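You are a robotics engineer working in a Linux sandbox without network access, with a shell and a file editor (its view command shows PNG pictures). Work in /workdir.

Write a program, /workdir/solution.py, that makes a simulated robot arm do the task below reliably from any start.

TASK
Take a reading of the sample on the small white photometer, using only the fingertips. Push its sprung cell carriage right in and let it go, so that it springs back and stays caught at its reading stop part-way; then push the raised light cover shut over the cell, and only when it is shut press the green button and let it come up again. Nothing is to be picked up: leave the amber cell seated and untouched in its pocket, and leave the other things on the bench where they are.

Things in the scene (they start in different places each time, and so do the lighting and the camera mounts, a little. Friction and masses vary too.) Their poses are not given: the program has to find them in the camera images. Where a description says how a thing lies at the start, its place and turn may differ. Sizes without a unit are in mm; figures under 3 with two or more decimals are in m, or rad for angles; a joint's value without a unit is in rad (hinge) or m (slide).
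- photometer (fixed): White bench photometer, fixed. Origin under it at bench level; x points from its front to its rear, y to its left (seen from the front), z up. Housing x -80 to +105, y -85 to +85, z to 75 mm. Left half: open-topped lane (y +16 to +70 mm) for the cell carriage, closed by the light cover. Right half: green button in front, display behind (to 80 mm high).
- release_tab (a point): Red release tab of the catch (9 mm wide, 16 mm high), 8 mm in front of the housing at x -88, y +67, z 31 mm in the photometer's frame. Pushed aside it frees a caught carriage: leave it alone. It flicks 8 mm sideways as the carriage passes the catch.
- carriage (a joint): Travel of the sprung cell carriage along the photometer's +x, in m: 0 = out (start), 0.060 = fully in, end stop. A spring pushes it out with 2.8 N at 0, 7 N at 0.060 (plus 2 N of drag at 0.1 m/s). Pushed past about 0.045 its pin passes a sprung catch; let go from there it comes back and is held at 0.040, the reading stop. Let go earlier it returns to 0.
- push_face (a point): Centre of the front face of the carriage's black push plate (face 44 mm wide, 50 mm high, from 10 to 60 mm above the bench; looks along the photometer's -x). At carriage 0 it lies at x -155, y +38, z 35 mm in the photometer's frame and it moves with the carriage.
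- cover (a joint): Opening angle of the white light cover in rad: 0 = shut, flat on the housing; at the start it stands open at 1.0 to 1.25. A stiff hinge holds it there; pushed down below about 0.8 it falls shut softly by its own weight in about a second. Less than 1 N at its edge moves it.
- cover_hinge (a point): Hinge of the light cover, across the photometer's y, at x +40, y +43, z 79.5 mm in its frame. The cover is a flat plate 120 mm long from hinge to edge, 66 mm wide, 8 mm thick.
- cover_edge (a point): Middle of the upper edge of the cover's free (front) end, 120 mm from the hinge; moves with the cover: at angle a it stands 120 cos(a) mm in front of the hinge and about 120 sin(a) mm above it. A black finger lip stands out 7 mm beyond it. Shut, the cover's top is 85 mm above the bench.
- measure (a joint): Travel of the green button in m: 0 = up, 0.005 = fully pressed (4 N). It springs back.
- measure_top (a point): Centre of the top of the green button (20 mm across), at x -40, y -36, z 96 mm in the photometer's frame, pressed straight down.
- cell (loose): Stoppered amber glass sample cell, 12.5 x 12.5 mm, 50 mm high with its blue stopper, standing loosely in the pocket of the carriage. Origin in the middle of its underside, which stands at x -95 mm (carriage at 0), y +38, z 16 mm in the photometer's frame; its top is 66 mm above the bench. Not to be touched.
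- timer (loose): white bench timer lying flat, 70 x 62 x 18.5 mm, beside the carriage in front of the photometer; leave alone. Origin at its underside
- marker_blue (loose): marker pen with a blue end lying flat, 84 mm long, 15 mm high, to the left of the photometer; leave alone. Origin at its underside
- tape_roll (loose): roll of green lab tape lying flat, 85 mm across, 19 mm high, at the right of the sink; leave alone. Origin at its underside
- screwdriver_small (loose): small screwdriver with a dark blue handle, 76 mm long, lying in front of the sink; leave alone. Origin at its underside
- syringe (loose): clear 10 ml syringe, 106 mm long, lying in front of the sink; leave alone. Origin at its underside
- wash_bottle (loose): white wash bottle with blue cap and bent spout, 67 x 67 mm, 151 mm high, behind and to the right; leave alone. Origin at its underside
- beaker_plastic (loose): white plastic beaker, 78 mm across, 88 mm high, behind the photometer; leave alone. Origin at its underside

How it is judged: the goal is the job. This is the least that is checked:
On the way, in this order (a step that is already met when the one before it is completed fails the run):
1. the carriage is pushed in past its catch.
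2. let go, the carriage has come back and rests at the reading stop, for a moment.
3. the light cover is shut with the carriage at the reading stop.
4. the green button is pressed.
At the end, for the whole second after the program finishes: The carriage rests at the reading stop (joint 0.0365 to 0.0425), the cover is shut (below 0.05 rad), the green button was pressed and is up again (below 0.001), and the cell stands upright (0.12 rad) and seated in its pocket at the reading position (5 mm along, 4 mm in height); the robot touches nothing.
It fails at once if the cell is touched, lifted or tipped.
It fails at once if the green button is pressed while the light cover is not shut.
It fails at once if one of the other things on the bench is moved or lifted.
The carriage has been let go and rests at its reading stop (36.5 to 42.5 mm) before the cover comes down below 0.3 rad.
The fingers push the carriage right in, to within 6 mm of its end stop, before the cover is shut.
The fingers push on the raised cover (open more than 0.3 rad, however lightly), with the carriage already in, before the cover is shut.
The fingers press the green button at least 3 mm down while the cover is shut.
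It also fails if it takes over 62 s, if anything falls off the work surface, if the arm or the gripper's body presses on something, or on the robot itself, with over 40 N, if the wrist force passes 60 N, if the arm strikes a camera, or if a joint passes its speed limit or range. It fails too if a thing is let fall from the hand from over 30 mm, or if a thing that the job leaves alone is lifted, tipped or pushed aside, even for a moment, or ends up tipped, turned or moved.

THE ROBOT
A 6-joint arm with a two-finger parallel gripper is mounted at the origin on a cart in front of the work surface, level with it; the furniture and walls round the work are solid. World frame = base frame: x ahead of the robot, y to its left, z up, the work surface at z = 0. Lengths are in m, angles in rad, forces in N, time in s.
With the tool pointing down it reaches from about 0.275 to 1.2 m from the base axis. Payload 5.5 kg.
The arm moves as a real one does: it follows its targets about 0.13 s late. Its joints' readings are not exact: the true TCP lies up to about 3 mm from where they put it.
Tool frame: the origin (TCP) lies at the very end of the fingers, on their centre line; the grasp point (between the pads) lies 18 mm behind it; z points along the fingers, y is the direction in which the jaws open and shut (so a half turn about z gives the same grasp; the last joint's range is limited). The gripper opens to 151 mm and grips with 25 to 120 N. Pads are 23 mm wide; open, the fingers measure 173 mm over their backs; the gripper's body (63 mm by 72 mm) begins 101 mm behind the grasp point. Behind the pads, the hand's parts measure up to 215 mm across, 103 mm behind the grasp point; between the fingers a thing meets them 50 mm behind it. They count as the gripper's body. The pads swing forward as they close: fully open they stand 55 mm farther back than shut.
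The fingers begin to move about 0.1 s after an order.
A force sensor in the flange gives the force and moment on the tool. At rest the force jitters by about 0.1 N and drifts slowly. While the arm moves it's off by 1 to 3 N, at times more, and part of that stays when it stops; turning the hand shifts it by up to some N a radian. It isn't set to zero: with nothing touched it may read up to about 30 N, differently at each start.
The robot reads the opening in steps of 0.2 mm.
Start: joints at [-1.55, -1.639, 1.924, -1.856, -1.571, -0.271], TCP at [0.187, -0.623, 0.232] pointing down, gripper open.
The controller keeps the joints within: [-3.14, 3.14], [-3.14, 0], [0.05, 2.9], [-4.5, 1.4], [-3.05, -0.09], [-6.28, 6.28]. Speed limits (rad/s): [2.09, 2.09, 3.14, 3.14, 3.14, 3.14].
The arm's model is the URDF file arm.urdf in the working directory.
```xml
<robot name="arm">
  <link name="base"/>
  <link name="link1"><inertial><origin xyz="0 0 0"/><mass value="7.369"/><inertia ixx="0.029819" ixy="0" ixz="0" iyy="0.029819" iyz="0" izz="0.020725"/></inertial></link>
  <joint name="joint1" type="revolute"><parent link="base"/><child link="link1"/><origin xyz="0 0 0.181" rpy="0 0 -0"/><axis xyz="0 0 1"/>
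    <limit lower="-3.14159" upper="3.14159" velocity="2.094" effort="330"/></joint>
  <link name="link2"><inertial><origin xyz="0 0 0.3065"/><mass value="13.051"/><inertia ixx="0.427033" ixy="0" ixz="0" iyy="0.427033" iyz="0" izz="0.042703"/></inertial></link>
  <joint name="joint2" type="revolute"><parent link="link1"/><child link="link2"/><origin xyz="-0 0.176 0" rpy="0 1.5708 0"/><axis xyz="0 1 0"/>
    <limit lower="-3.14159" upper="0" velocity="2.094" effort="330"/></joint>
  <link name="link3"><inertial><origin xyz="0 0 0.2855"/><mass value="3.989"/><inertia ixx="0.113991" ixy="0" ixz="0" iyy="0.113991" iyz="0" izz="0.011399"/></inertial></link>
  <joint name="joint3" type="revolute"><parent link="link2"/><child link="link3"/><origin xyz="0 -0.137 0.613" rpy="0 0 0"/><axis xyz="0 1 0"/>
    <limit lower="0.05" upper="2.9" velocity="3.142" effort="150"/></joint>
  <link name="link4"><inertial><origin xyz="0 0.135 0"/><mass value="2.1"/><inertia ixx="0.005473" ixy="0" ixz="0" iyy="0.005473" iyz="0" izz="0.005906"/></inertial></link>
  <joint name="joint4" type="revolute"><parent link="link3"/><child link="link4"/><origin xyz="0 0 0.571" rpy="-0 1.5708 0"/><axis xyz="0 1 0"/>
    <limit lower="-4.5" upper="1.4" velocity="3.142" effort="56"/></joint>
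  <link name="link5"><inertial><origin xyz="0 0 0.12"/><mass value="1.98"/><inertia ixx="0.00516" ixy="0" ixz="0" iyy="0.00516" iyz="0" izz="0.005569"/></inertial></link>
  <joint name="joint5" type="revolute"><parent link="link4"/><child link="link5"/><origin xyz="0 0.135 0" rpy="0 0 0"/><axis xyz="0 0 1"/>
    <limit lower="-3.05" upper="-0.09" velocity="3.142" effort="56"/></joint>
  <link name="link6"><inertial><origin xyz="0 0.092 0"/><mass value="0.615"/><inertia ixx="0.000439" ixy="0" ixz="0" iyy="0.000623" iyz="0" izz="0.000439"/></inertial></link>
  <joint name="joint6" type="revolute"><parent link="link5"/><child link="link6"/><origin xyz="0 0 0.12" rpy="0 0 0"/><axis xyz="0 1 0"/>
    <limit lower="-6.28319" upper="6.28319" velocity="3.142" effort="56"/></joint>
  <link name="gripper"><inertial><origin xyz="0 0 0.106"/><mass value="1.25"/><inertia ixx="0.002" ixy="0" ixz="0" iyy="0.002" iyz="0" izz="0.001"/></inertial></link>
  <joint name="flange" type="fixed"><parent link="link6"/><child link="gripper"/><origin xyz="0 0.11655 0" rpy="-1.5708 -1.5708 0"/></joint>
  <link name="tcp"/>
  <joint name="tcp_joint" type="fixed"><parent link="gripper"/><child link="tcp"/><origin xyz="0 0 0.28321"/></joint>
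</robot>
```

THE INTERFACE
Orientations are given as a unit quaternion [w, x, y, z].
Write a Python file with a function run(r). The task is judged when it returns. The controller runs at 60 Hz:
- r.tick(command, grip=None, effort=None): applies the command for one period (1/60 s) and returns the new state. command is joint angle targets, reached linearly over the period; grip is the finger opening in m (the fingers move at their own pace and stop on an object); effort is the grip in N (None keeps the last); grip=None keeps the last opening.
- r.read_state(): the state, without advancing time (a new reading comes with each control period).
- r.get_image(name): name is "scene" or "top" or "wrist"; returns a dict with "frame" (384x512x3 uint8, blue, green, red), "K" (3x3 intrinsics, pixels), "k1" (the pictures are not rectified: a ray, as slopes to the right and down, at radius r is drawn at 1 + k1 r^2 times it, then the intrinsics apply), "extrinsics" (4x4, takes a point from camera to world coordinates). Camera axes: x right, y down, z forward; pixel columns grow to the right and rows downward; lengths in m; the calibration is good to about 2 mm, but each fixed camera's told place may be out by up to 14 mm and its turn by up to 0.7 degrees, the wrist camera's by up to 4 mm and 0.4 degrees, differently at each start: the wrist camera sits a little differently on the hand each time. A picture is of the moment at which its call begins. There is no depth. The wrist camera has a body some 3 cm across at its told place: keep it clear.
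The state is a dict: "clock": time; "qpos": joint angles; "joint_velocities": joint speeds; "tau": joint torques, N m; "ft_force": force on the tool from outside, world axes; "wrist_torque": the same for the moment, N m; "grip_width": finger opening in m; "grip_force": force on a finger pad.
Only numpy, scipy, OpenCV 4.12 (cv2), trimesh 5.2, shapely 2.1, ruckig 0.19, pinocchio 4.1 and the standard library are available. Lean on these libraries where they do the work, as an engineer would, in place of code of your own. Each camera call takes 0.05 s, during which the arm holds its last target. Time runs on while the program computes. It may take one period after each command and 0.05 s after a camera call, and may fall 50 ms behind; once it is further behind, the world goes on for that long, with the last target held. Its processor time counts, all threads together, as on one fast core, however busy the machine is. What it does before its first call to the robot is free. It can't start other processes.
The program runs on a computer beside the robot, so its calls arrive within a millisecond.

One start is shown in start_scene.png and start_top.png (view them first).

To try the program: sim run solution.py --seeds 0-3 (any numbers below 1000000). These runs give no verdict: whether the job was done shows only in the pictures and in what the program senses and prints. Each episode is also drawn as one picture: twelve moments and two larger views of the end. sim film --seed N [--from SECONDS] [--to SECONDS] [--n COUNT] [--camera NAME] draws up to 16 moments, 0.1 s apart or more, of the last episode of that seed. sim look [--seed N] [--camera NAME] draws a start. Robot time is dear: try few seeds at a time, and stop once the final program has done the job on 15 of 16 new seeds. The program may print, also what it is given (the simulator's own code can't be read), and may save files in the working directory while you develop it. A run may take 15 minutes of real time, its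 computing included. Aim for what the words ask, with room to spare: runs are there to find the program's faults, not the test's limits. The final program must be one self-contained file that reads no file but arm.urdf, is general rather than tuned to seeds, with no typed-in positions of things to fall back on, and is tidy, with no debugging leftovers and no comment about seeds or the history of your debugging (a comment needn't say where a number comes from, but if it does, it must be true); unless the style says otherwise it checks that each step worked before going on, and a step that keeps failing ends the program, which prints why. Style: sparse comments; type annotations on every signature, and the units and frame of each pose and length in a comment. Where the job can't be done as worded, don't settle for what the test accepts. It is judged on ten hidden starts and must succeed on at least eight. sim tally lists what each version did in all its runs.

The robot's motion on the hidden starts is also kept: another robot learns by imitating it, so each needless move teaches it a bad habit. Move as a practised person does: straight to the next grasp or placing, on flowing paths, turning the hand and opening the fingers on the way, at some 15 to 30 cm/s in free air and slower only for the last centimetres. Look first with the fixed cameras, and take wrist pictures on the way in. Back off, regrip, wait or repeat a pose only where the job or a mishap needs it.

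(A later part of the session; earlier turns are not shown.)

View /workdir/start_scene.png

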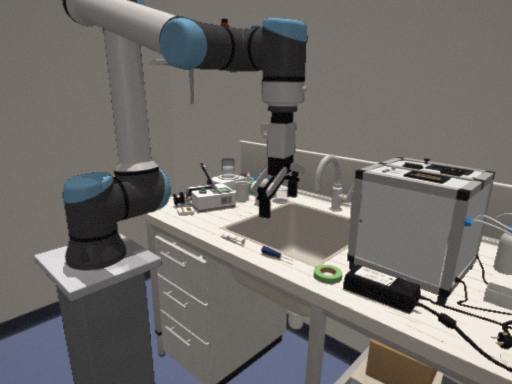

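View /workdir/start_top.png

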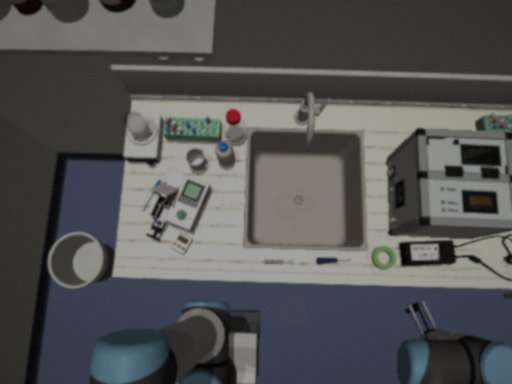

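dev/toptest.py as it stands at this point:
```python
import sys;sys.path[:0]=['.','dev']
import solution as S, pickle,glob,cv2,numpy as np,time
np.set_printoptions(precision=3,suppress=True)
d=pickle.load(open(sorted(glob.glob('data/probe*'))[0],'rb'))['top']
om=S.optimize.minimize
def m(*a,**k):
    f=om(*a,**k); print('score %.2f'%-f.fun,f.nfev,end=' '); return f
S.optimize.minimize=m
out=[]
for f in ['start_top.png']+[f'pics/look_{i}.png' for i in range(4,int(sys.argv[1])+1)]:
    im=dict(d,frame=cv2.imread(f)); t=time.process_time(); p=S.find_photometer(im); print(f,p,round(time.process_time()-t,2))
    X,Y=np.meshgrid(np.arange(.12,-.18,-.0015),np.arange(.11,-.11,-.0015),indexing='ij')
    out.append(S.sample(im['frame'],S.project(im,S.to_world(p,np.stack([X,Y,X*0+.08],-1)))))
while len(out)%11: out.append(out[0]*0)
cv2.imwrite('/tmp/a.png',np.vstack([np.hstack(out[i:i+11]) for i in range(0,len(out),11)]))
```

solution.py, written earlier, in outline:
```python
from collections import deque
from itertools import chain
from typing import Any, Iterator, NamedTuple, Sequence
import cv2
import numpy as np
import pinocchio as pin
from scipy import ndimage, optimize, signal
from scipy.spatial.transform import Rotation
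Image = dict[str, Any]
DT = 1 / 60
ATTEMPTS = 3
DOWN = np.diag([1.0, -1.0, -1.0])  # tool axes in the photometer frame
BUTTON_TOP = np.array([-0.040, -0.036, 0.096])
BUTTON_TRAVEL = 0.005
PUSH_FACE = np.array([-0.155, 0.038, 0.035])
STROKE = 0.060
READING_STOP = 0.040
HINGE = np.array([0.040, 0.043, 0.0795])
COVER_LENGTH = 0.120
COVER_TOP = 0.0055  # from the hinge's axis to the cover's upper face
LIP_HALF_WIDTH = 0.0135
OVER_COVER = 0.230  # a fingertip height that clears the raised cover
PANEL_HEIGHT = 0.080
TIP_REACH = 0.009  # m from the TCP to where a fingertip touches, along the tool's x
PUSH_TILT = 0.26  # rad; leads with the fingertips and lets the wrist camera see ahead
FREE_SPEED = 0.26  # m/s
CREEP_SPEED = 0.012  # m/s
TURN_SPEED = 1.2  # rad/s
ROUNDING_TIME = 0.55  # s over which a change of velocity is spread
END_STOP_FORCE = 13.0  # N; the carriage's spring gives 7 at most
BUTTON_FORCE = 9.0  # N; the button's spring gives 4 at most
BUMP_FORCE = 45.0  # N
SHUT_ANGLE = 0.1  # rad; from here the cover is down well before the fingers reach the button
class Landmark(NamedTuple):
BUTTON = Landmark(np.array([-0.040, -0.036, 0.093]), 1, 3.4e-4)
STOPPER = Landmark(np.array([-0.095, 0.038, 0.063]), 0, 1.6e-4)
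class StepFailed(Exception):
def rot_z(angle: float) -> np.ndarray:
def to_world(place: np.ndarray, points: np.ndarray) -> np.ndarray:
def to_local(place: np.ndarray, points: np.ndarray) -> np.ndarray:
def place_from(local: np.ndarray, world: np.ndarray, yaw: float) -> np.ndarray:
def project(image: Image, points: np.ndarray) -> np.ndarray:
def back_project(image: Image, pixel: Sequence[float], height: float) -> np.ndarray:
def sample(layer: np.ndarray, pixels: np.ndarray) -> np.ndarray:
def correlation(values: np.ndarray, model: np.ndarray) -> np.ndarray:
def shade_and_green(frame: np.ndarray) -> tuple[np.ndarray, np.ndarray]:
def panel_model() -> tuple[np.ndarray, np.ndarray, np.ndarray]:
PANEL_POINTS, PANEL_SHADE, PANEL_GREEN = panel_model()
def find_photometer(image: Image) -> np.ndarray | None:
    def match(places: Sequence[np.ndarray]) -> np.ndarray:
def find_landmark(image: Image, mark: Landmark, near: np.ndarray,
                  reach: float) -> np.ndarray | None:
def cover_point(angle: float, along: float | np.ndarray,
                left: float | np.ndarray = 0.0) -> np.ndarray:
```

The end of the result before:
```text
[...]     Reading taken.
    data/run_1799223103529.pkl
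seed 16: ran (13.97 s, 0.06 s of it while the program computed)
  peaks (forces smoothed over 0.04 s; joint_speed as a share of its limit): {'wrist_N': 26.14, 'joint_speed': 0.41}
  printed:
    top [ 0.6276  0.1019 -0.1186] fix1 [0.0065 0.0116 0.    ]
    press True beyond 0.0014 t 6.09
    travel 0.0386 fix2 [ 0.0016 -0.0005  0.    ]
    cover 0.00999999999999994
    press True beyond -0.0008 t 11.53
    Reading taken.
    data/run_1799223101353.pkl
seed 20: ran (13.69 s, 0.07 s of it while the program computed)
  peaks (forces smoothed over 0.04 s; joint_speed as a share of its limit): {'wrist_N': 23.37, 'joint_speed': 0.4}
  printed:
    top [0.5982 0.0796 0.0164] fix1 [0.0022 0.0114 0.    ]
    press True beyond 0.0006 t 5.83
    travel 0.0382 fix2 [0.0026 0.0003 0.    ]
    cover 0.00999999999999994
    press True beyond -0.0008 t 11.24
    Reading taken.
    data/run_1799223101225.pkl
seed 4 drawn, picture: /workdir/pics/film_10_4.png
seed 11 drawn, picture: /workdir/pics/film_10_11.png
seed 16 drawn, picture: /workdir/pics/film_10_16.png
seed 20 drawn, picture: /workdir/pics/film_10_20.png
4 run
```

```bash
cd /workdir; cat solution.py dev/harness.py - > dev/faults.py <<'E'

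_n={'p':0,'c':0}
_p2=Arm.press
def _fp(self,stop,d,*a):
    _n['p']+=1
    if _n['p']==1:
        self.go(carriage_pose(0.03),0.08); self.settle(); return True
    return _p2(self,stop,d,*a)
Arm.press=_fp
_cp=cover_pose
def cover_pose(a):
    if a<1.2:
        _n['c']+=1
        if _n['c']<=4: return pose_at(0.04,0.043-0.02*_n['c'],0.18)
    return _cp(a)
E
sim run dev/faults.py --seeds 7; for s in $(seq 30 62); do sim look --seed $s --camera top; done >/dev/null; python3 dev/toptest.py 57 | tail -33 | sort -k2 | head -6
```

View /tmp/a.png

```text
seed 7: ran (22.53 s, 0.13 s of it while the program computed)
  peaks (forces smoothed over 0.04 s; joint_speed as a share of its limit): {'wrist_N': 25.12, 'joint_speed': 0.47}
  printed:
    top [ 0.5989  0.1176 -0.2007] fix1 [-0.0016  0.0019  0.    ]
    travel -0.0017 fix2 [ 0.0015 -0.0001  0.    ]
    carriage at -2 mm, end stop felt
    press True beyond -0.0014 t 9.48
    travel 0.0388 fix2 [ 0. -0.  0.]
    cover 1.2099999999999993
    cover 1.2199999999999993
    cover 1.2199999999999993
    cover 1.2199999999999993
    cover 1.2199999999999993
    cover 1.2199999999999993
    cover 1.2199999999999993
    cover 1.2199999999999993
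    cover 1.2199999999999993
    cover 1.2199999999999993
    cover 1.2199999999999993
    cover 1.2199999999999993
    cover 1.2199999999999993
    cover 1.2199999999999993
    cover 1.2199999999999993
    the cover is not seen shut
    cover -5.551115123125783e-17
    press True beyond -0.0008 t 20.08
    Reading taken.
    data/run_1799223156242.pkl
seed 7 drawn, picture: /workdir/pics/film_11_7.png
1 run
score 0.83 50 pics/look_45.png [0.566 0.24  0.332] 0.13
score 0.90 58 pics/look_40.png [0.533 0.222 0.235] 0.15
score 0.91 59 pics/look_55.png [0.563 0.09  0.341] 0.15
score 0.92 51 pics/look_30.png [0.595 0.133 0.346] 0.13
score 0.94 46 pics/look_33.png [ 0.555  0.109 -0.021] 0.13
score 0.95 50 pics/look_26.png [0.605 0.124 0.03 ] 0.14
```

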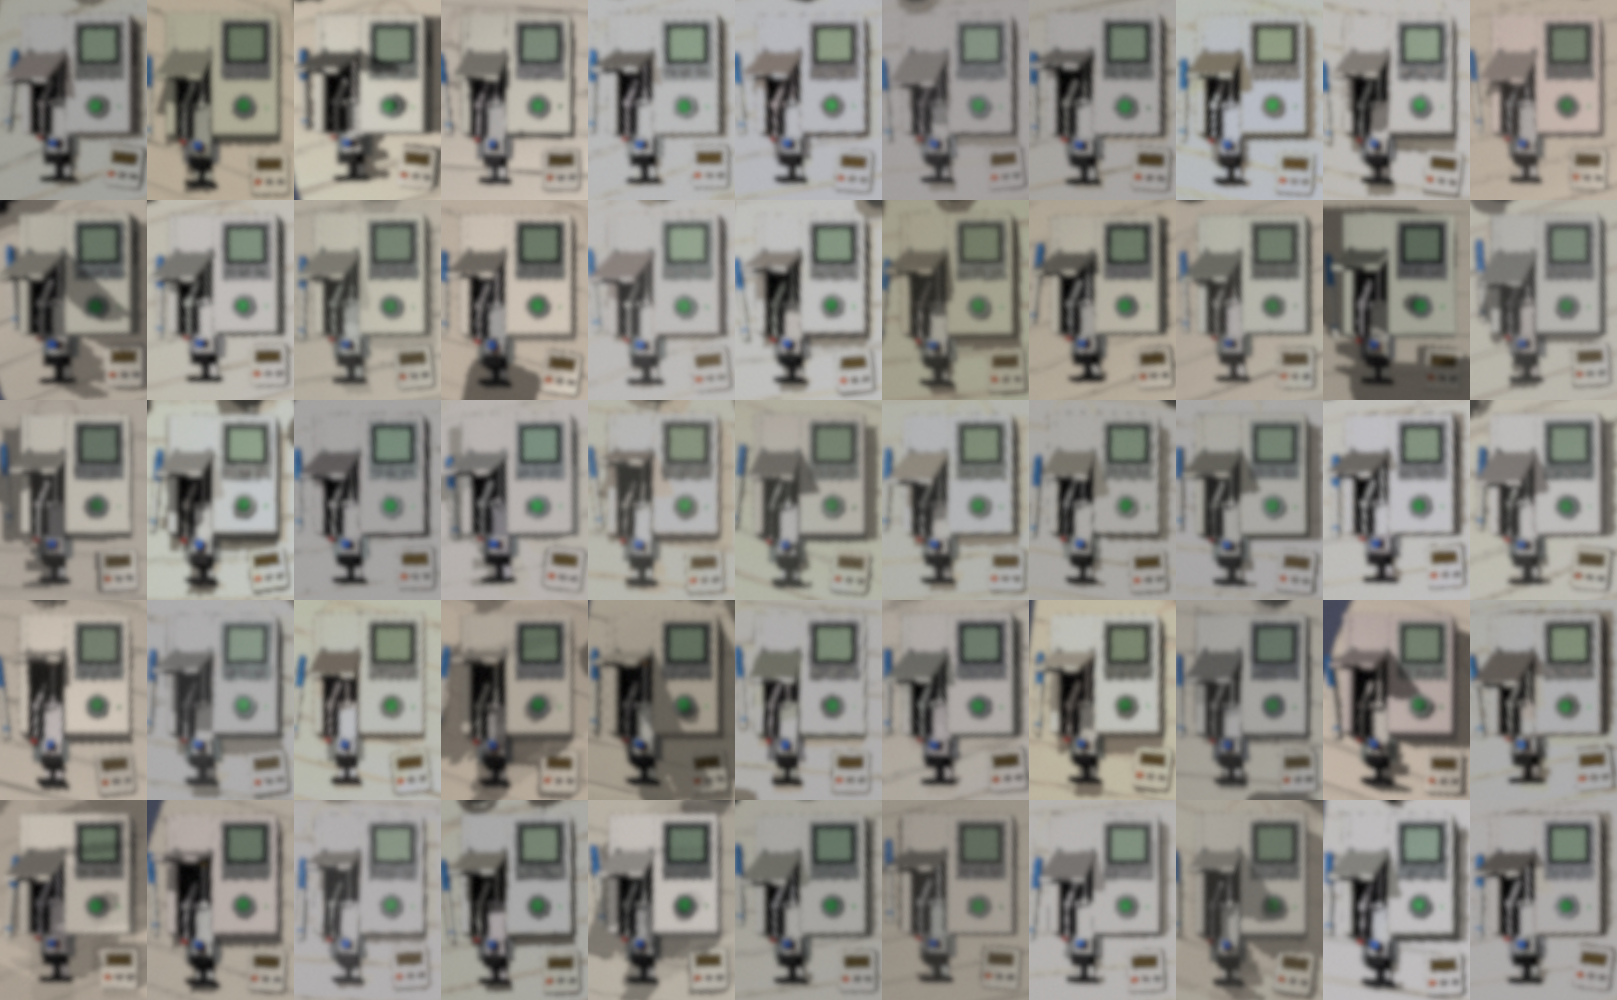

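```bash
cd /workdir; sim run dev/logged.py --seeds 45,50; python3 - <<'E'
import sys;sys.path[:0]=['.','dev']
import solution as S, pickle,cv2,numpy as np,glob
rows=[]
for f in sorted(glob.glob('data/run_*'))[2:]:
    d=pickle.load(open(f,'rb')); pl=d['pl'][-1][1]; W=[i for n,t,i in d['im'] if n=='wrist']; out=[]
    for im,m,dx in ((W[0],S.STOPPER,0),(W[1],S.STOPPER,.04),(W[1],S.BUTTON,0)):
        p=S.to_world(pl,m.centre+[dx,0,0]);u=S.project(im,p)
        c=list(cv2.split(im['frame'].astype('f4')+8));r=c.pop(m.channel)/np.maximum(*c)
        n,l,st,ce=cv2.connectedComponentsWithStats((r>1.45).astype('u1'));k=1+np.linalg.norm(ce[1:]-u,axis=1).argmin()
        px=np.linalg.norm(p-im['extrinsics'][:3,3])/im['K'][0,0]
        out.append('area %.2f asp %.2f ratio %.2f row %3d |'%(st[k,4]*px*px/m.area,max(st[k,2:4])/min(st[k,2:4]),np.median(r[l==k]),ce[k,1]))
    oc=S.correlation;sc=[]
    S.correlation=lambda a,b:(sc.append(oc(a,b)),sc[-1])[1];S.cover_angle(W[-1],pl);S.correlation=oc
    Q=np.array([q for q,_ in d['t']])
    print(*out,'cover %.2f other %.2f'%(sc[0][:20].max(),sc[0][30:].max()),'q3 %.2f'%Q[:,2].max())
    rows.append(np.hstack([W[0]['frame'],W[1]['frame'],W[-1]['frame']]))
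cv2.imwrite('/tmp/a.png',np.vstack(rows[-2:]))
E
```

View /tmp/a.png

```text
seed 45: ran (14.05 s)
  peaks (forces smoothed over 0.04 s; joint_speed as a share of its limit): {'wrist_N': 26.25, 'joint_speed': 0.42}
  printed:
    top [0.5915 0.2051 0.2318] fix1 [-0.0147  0.0089  0.    ]
    press True beyond 0.0017 t 6.17
    travel 0.0382 fix2 [0.0017 0.0025 0.    ]
    cover -0.020000000000000046
    press True beyond -0.0008 t 11.60
    Reading taken.
    data/run_1799223292478.pkl
seed 50: ran (13.91 s, 0.12 s of it while the program computed)
  peaks (forces smoothed over 0.04 s; joint_speed as a share of its limit): {'wrist_N': 26.8, 'joint_speed': 0.41}
  printed:
    top [0.5731 0.2325 0.3645] fix1 [0.0159 0.012  0.    ]
    press True beyond -0.0012 t 6.06
    travel 0.0390 fix2 [ 0.0018 -0.0014  0.    ]
    cover -0.020000000000000046
    press True beyond -0.0008 t 11.46
    Reading taken.
    data/run_1799223292040.pkl
seed 45 drawn, picture: /workdir/pics/film_13_45.png
seed 50 drawn, picture: /workdir/pics/film_13_50.png
2 run
area 1.06 asp 1.07 ratio 2.30 row 108 | area 0.94 asp 1.00 ratio 2.26 row 111 | area 1.07 asp 1.04 ratio 2.54 row  88 | cover 0.85 other 0.36 q3 2.57
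area 1.30 asp 1.00 ratio 2.17 row  90 | area 1.03 asp 1.00 ratio 2.16 row 111 | area 1.12 asp 1.08 ratio 2.35 row  88 | cover 0.91 other 0.50 q3 2.68
area 1.14 asp 1.07 ratio 2.15 row  84 | area 0.93 asp 1.07 ratio 2.04 row 111 | area 0.97 asp 1.00 ratio 2.17 row  88 | cover 0.82 other 0.53 q3 2.59
area 1.26 asp 1.00 ratio 2.34 row  88 | area 1.03 asp 1.07 ratio 2.19 row 111 | area 0.94 asp 1.09 ratio 1.87 row  89 | cover 0.93 other 0.40 q3 2.59
area 1.43 asp 1.12 ratio 2.29 row  81 | area 1.09 asp 1.00 ratio 2.32 row 111 | area 1.07 asp 1.04 ratio 2.32 row  89 | cover 0.84 other 0.42 q3 2.49
area 1.15 asp 1.14 ratio 2.38 row  96 | area 1.04 asp 1.07 ratio 2.32 row 156 | area 1.07 asp 1.04 ratio 2.50 row  89 | cover 0.87 other 0.22 q3 2.61
area 1.26 asp 1.13 ratio 2.17 row  69 | area 1.07 asp 1.00 ratio 2.18 row 111 | area 1.06 asp 1.04 ratio 2.42 row  90 | cover 0.92 other 0.16 q3 2.65
area 1.17 asp 1.00 ratio 2.31 row 104 | area 0.94 asp 1.00 ratio 2.22 row 111 | area 1.11 asp 1.04 ratio 2.70 row  89 | cover 0.88 other 0.22 q3 2.67
```

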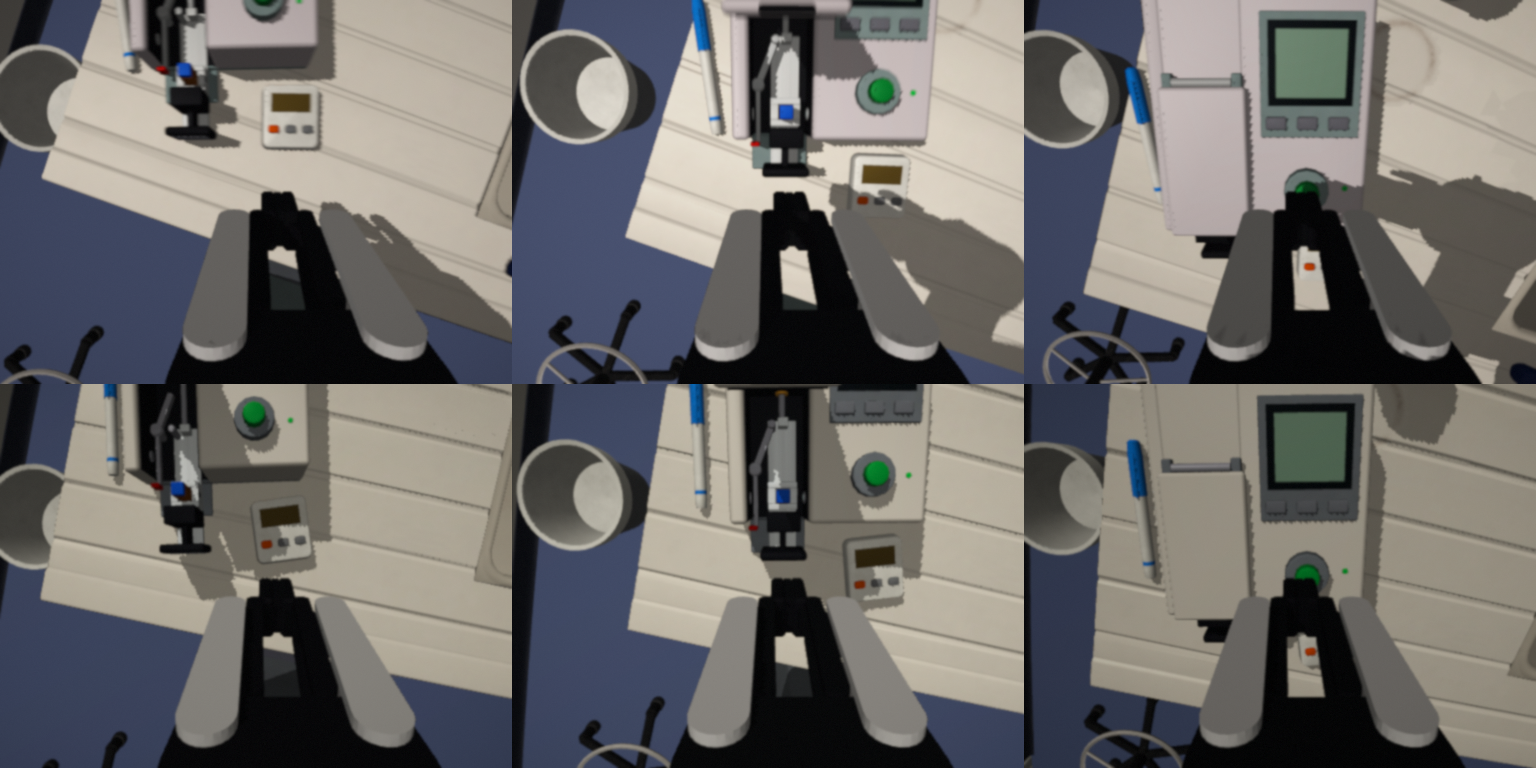

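```bash
cd /workdir; sed -i 's/0, 1.6e-4)/0, 1.8e-4)/' solution.py; awk 'length>100' solution.py; sed -n 1,65p solution.py; sim run solution.py --seeds 1000-1007
```

```text
"""Take a photometer reading with the closed fingertips: carriage, cover, button.

Lengths are in m, angles in rad, forces in N, times in s.
A "place" is the photometer's (x, y, yaw) in the world frame.
A "pose" is the TCP's position in the photometer frame, followed by the rotation vector
(photometer axes) that turns the hand away from pointing down with its camera to the rear.
"""
from collections import deque
from itertools import chain
from typing import Any, Iterator, NamedTuple, Sequence

import cv2
import numpy as np
import pinocchio as pin
from scipy import ndimage, optimize, signal
from scipy.spatial.transform import Rotation

Image = dict[str, Any]

DT = 1 / 60
ATTEMPTS = 3
DOWN = np.diag([1.0, -1.0, -1.0])  # tool axes in the photometer frame

# Photometer frame, m.
BUTTON_TOP = np.array([-0.040, -0.036, 0.096])
BUTTON_TRAVEL = 0.005
PUSH_FACE = np.array([-0.155, 0.038, 0.035])
STROKE = 0.060
READING_STOP = 0.040
HINGE = np.array([0.040, 0.043, 0.0795])
COVER_LENGTH = 0.120
COVER_TOP = 0.0055  # from the hinge's axis to the cover's upper face
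LIP_HALF_WIDTH = 0.0135
OVER_COVER = 0.230  # a fingertip height that clears the raised cover
PANEL_HEIGHT = 0.080

TIP_REACH = 0.009  # m from the TCP to where a fingertip touches, along the tool's x
PUSH_TILT = 0.26  # rad; leads with the fingertips and lets the wrist camera see ahead
FREE_SPEED = 0.26  # m/s
CREEP_SPEED = 0.012  # m/s
TURN_SPEED = 1.2  # rad/s
ROUNDING_TIME = 0.55  # s over which a change of velocity is spread
END_STOP_FORCE = 13.0  # N; the carriage's spring gives 7 at most
BUTTON_FORCE = 9.0  # N; the button's spring gives 4 at most
BUMP_FORCE = 45.0  # N
SHUT_ANGLE = 0.1  # rad; from here the cover is down well before the fingers reach the button


class Landmark(NamedTuple):
    centre: np.ndarray  # middle of what shows from above; photometer frame, m
    channel: int  # its dominant colour channel
    area: float  # m^2


BUTTON = Landmark(np.array([-0.040, -0.036, 0.093]), 1, 3.4e-4)
STOPPER = Landmark(np.array([-0.095, 0.038, 0.063]), 0, 1.8e-4)


class StepFailed(Exception):
    """A step of the job could not be done or confirmed."""


def rot_z(angle: float) -> np.ndarray:
    c, s = np.cos(angle), np.sin(angle)
    return np.array([[c, -s, 0.0], [s, c, 0.0], [0.0, 0.0, 1.0]])
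seed 1000: ran (13.5 s, 0.1 s of it while the program computed)
  peaks (forces smoothed over 0.04 s; joint_speed as a share of its limit): {'wrist_N': 26.62, 'joint_speed': 0.45}
  printed:
    Reading taken.
seed 1001: ran (13.88 s, 0.07 s of it while the program computed)
  peaks (forces smoothed over 0.04 s; joint_speed as a share of its limit): {'wrist_N': 25.02, 'joint_speed': 0.35}
  printed:
    Reading taken.
seed 1002: ran (14.02 s, 0.08 s of it while the program computed)
  peaks (forces smoothed over 0.04 s; joint_speed as a share of its limit): {'wrist_N': 26.05, 'joint_speed': 0.43}
  printed:
    Reading taken.
seed 1003: ran (14.22 s, 0.06 s of it while the program computed)
  peaks (forces smoothed over 0.04 s; joint_speed as a share of its limit): {'wrist_N': 24.75, 'joint_speed': 0.4}
  printed:
    Reading taken.
seed 1004: ran (14.13 s, 0.07 s of it while the program computed)
  peaks (forces smoothed over 0.04 s; joint_speed as a share of its limit): {'wrist_N': 22.28, 'joint_speed': 0.44}
  printed:
    Reading taken.
seed 1005: ran (13.13 s)
  peaks (forces smoothed over 0.04 s; joint_speed as a share of its limit): {'wrist_N': 27.06, 'joint_speed': 0.39}
  printed:
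    Reading taken.
seed 1006: ran (13.3 s)
  peaks (forces smoothed over 0.04 s; joint_speed as a share of its limit): {'wrist_N': 28.55, 'joint_speed': 0.45}
  printed:
    Reading taken.
seed 1007: ran (13.41 s, 0.09 s of it while the program computed)
  peaks (forces smoothed over 0.04 s; joint_speed as a share of its limit): {'wrist_N': 23.15, 'joint_speed': 0.46}
  printed:
    Reading taken.
seed 1000 drawn, picture: /workdir/pics/film_21_1000.png
seed 1001 drawn, picture: /workdir/pics/film_21_1001.png
seed 1002 drawn, picture: /workdir/pics/film_21_1002.png
seed 1003 drawn, picture: /workdir/pics/film_21_1003.png
seed 1004 drawn, picture: /workdir/pics/film_21_1004.png
seed 1005 drawn, picture: /workdir/pics/film_21_1005.png
seed 1006 drawn, picture: /workdir/pics/film_21_1006.png
seed 1007 drawn, picture: /workdir/pics/film_21_1007.png
8 run
```

```bash
cd /workdir; sim run solution.py --seeds 1008-1015 | grep -v drawn; sim tally; python3 - <<'E'
import cv2,numpy as np,glob
F=[cv2.imread(glob.glob(f'pics/film_*_{s}.png')[0]) for s in range(1000,1016)]
w=[cv2.resize(f[675:,:600][:330,60:460],(400,330)) for f in F]
cv2.imwrite('/tmp/a.png',np.vstack([np.hstack(w[i:i+4]) for i in range(0,16,4)]))
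E
```

View /tmp/a.png

```text
seed 1008: ran (13.86 s, 0.07 s of it while the program computed)
  peaks (forces smoothed over 0.04 s; joint_speed as a share of its limit): {'wrist_N': 24.36, 'joint_speed': 0.37}
  printed:
    Reading taken.
seed 1009: ran (13.82 s, 0.07 s of it while the program computed)
  peaks (forces smoothed over 0.04 s; joint_speed as a share of its limit): {'wrist_N': 27.1, 'joint_speed': 0.39}
  printed:
    Reading taken.
seed 1010: ran (13.73 s, 0.07 s of it while the program computed)
  peaks (forces smoothed over 0.04 s; joint_speed as a share of its limit): {'wrist_N': 24.88, 'joint_speed': 0.41}
  printed:
    Reading taken.
seed 1011: ran (14.09 s, 0.07 s of it while the program computed)
  peaks (forces smoothed over 0.04 s; joint_speed as a share of its limit): {'wrist_N': 20.67, 'joint_speed': 0.48}
  printed:
    Reading taken.
seed 1012: ran (14.22 s, 0.07 s of it while the program computed)
  peaks (forces smoothed over 0.04 s; joint_speed as a share of its limit): {'wrist_N': 25.02, 'joint_speed': 0.39}
  printed:
    Reading taken.
seed 1013: ran (13.53 s, 0.07 s of it while the program computed)
  peaks (forces smoothed over 0.04 s; joint_speed as a share of its limit): {'wrist_N': 26.36, 'joint_speed': 0.37}
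  printed:
    Reading taken.
seed 1014: ran (14.21 s, 0.07 s of it while the program computed)
  peaks (forces smoothed over 0.04 s; joint_speed as a share of its limit): {'wrist_N': 27.49, 'joint_speed': 0.38}
  printed:
    Reading taken.
seed 1015: ran (14.01 s, 0.07 s of it while the program computed)
  peaks (forces smoothed over 0.04 s; joint_speed as a share of its limit): {'wrist_N': 24.21, 'joint_speed': 0.53}
  printed:
    Reading taken.
8 run
version 1, dev/probe.py: 2 runs, on seeds 0-1; peak wrist force 0 N, highest fall 0 mm, largest shift of a thing to be left alone 2 mm
version 2, dev/survey.py: 1 runs, on seeds 1; peak wrist force 2 N, highest fall 0 mm, largest shift of a thing to be left alone 2 mm
version 3, dev/logged.py: 1 runs, on seeds 1; peak wrist force 5 N, highest fall 0 mm, largest shift of a thing to be left alone 1 mm
version 4, dev/logged.py: 1 runs, on seeds 1; peak wrist force 46 N, highest fall 0 mm, largest shift of a thing to be left alone 2 mm
version 5, dev/logged.py: 1 runs, on seeds 0; peak wrist force 24 N, highest fall 0 mm, largest shift of a thing to be left alone 2 mm
version 6, dev/logged.py: 6 runs, on seeds 4,11,16,20,45,50; peak wrist force 27 N, highest fall 0 mm, largest shift of a thing to be left alone 2 mm
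version 7, dev/faults.py: 1 runs, on seeds 7; peak wrist force 25 N, highest fall 0 mm, largest shift of a thing to be left alone 2 mm
version 8, solution.py as it stands: 16 runs, on seeds 1000-1015; peak wrist force 29 N, highest fall 0 mm, largest shift of a thing to be left alone 2 mm
```

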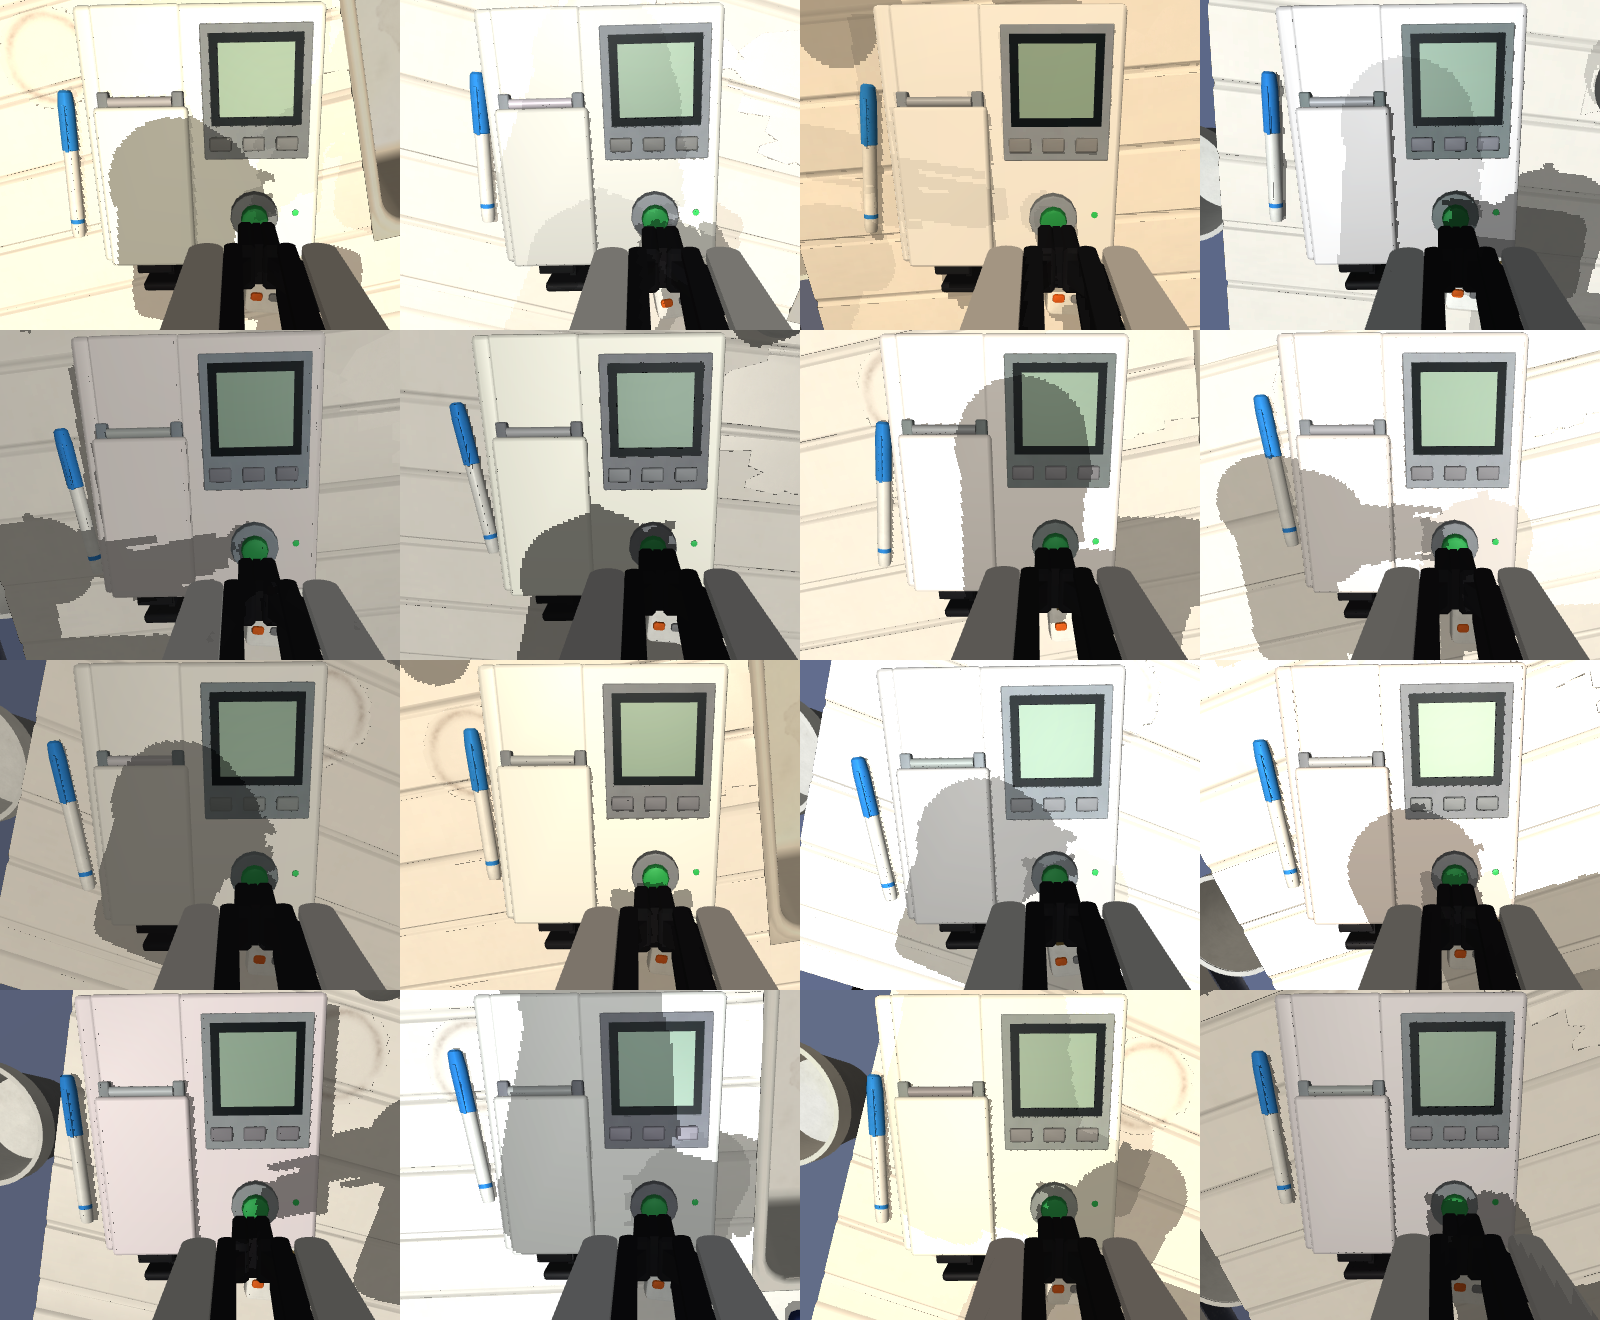

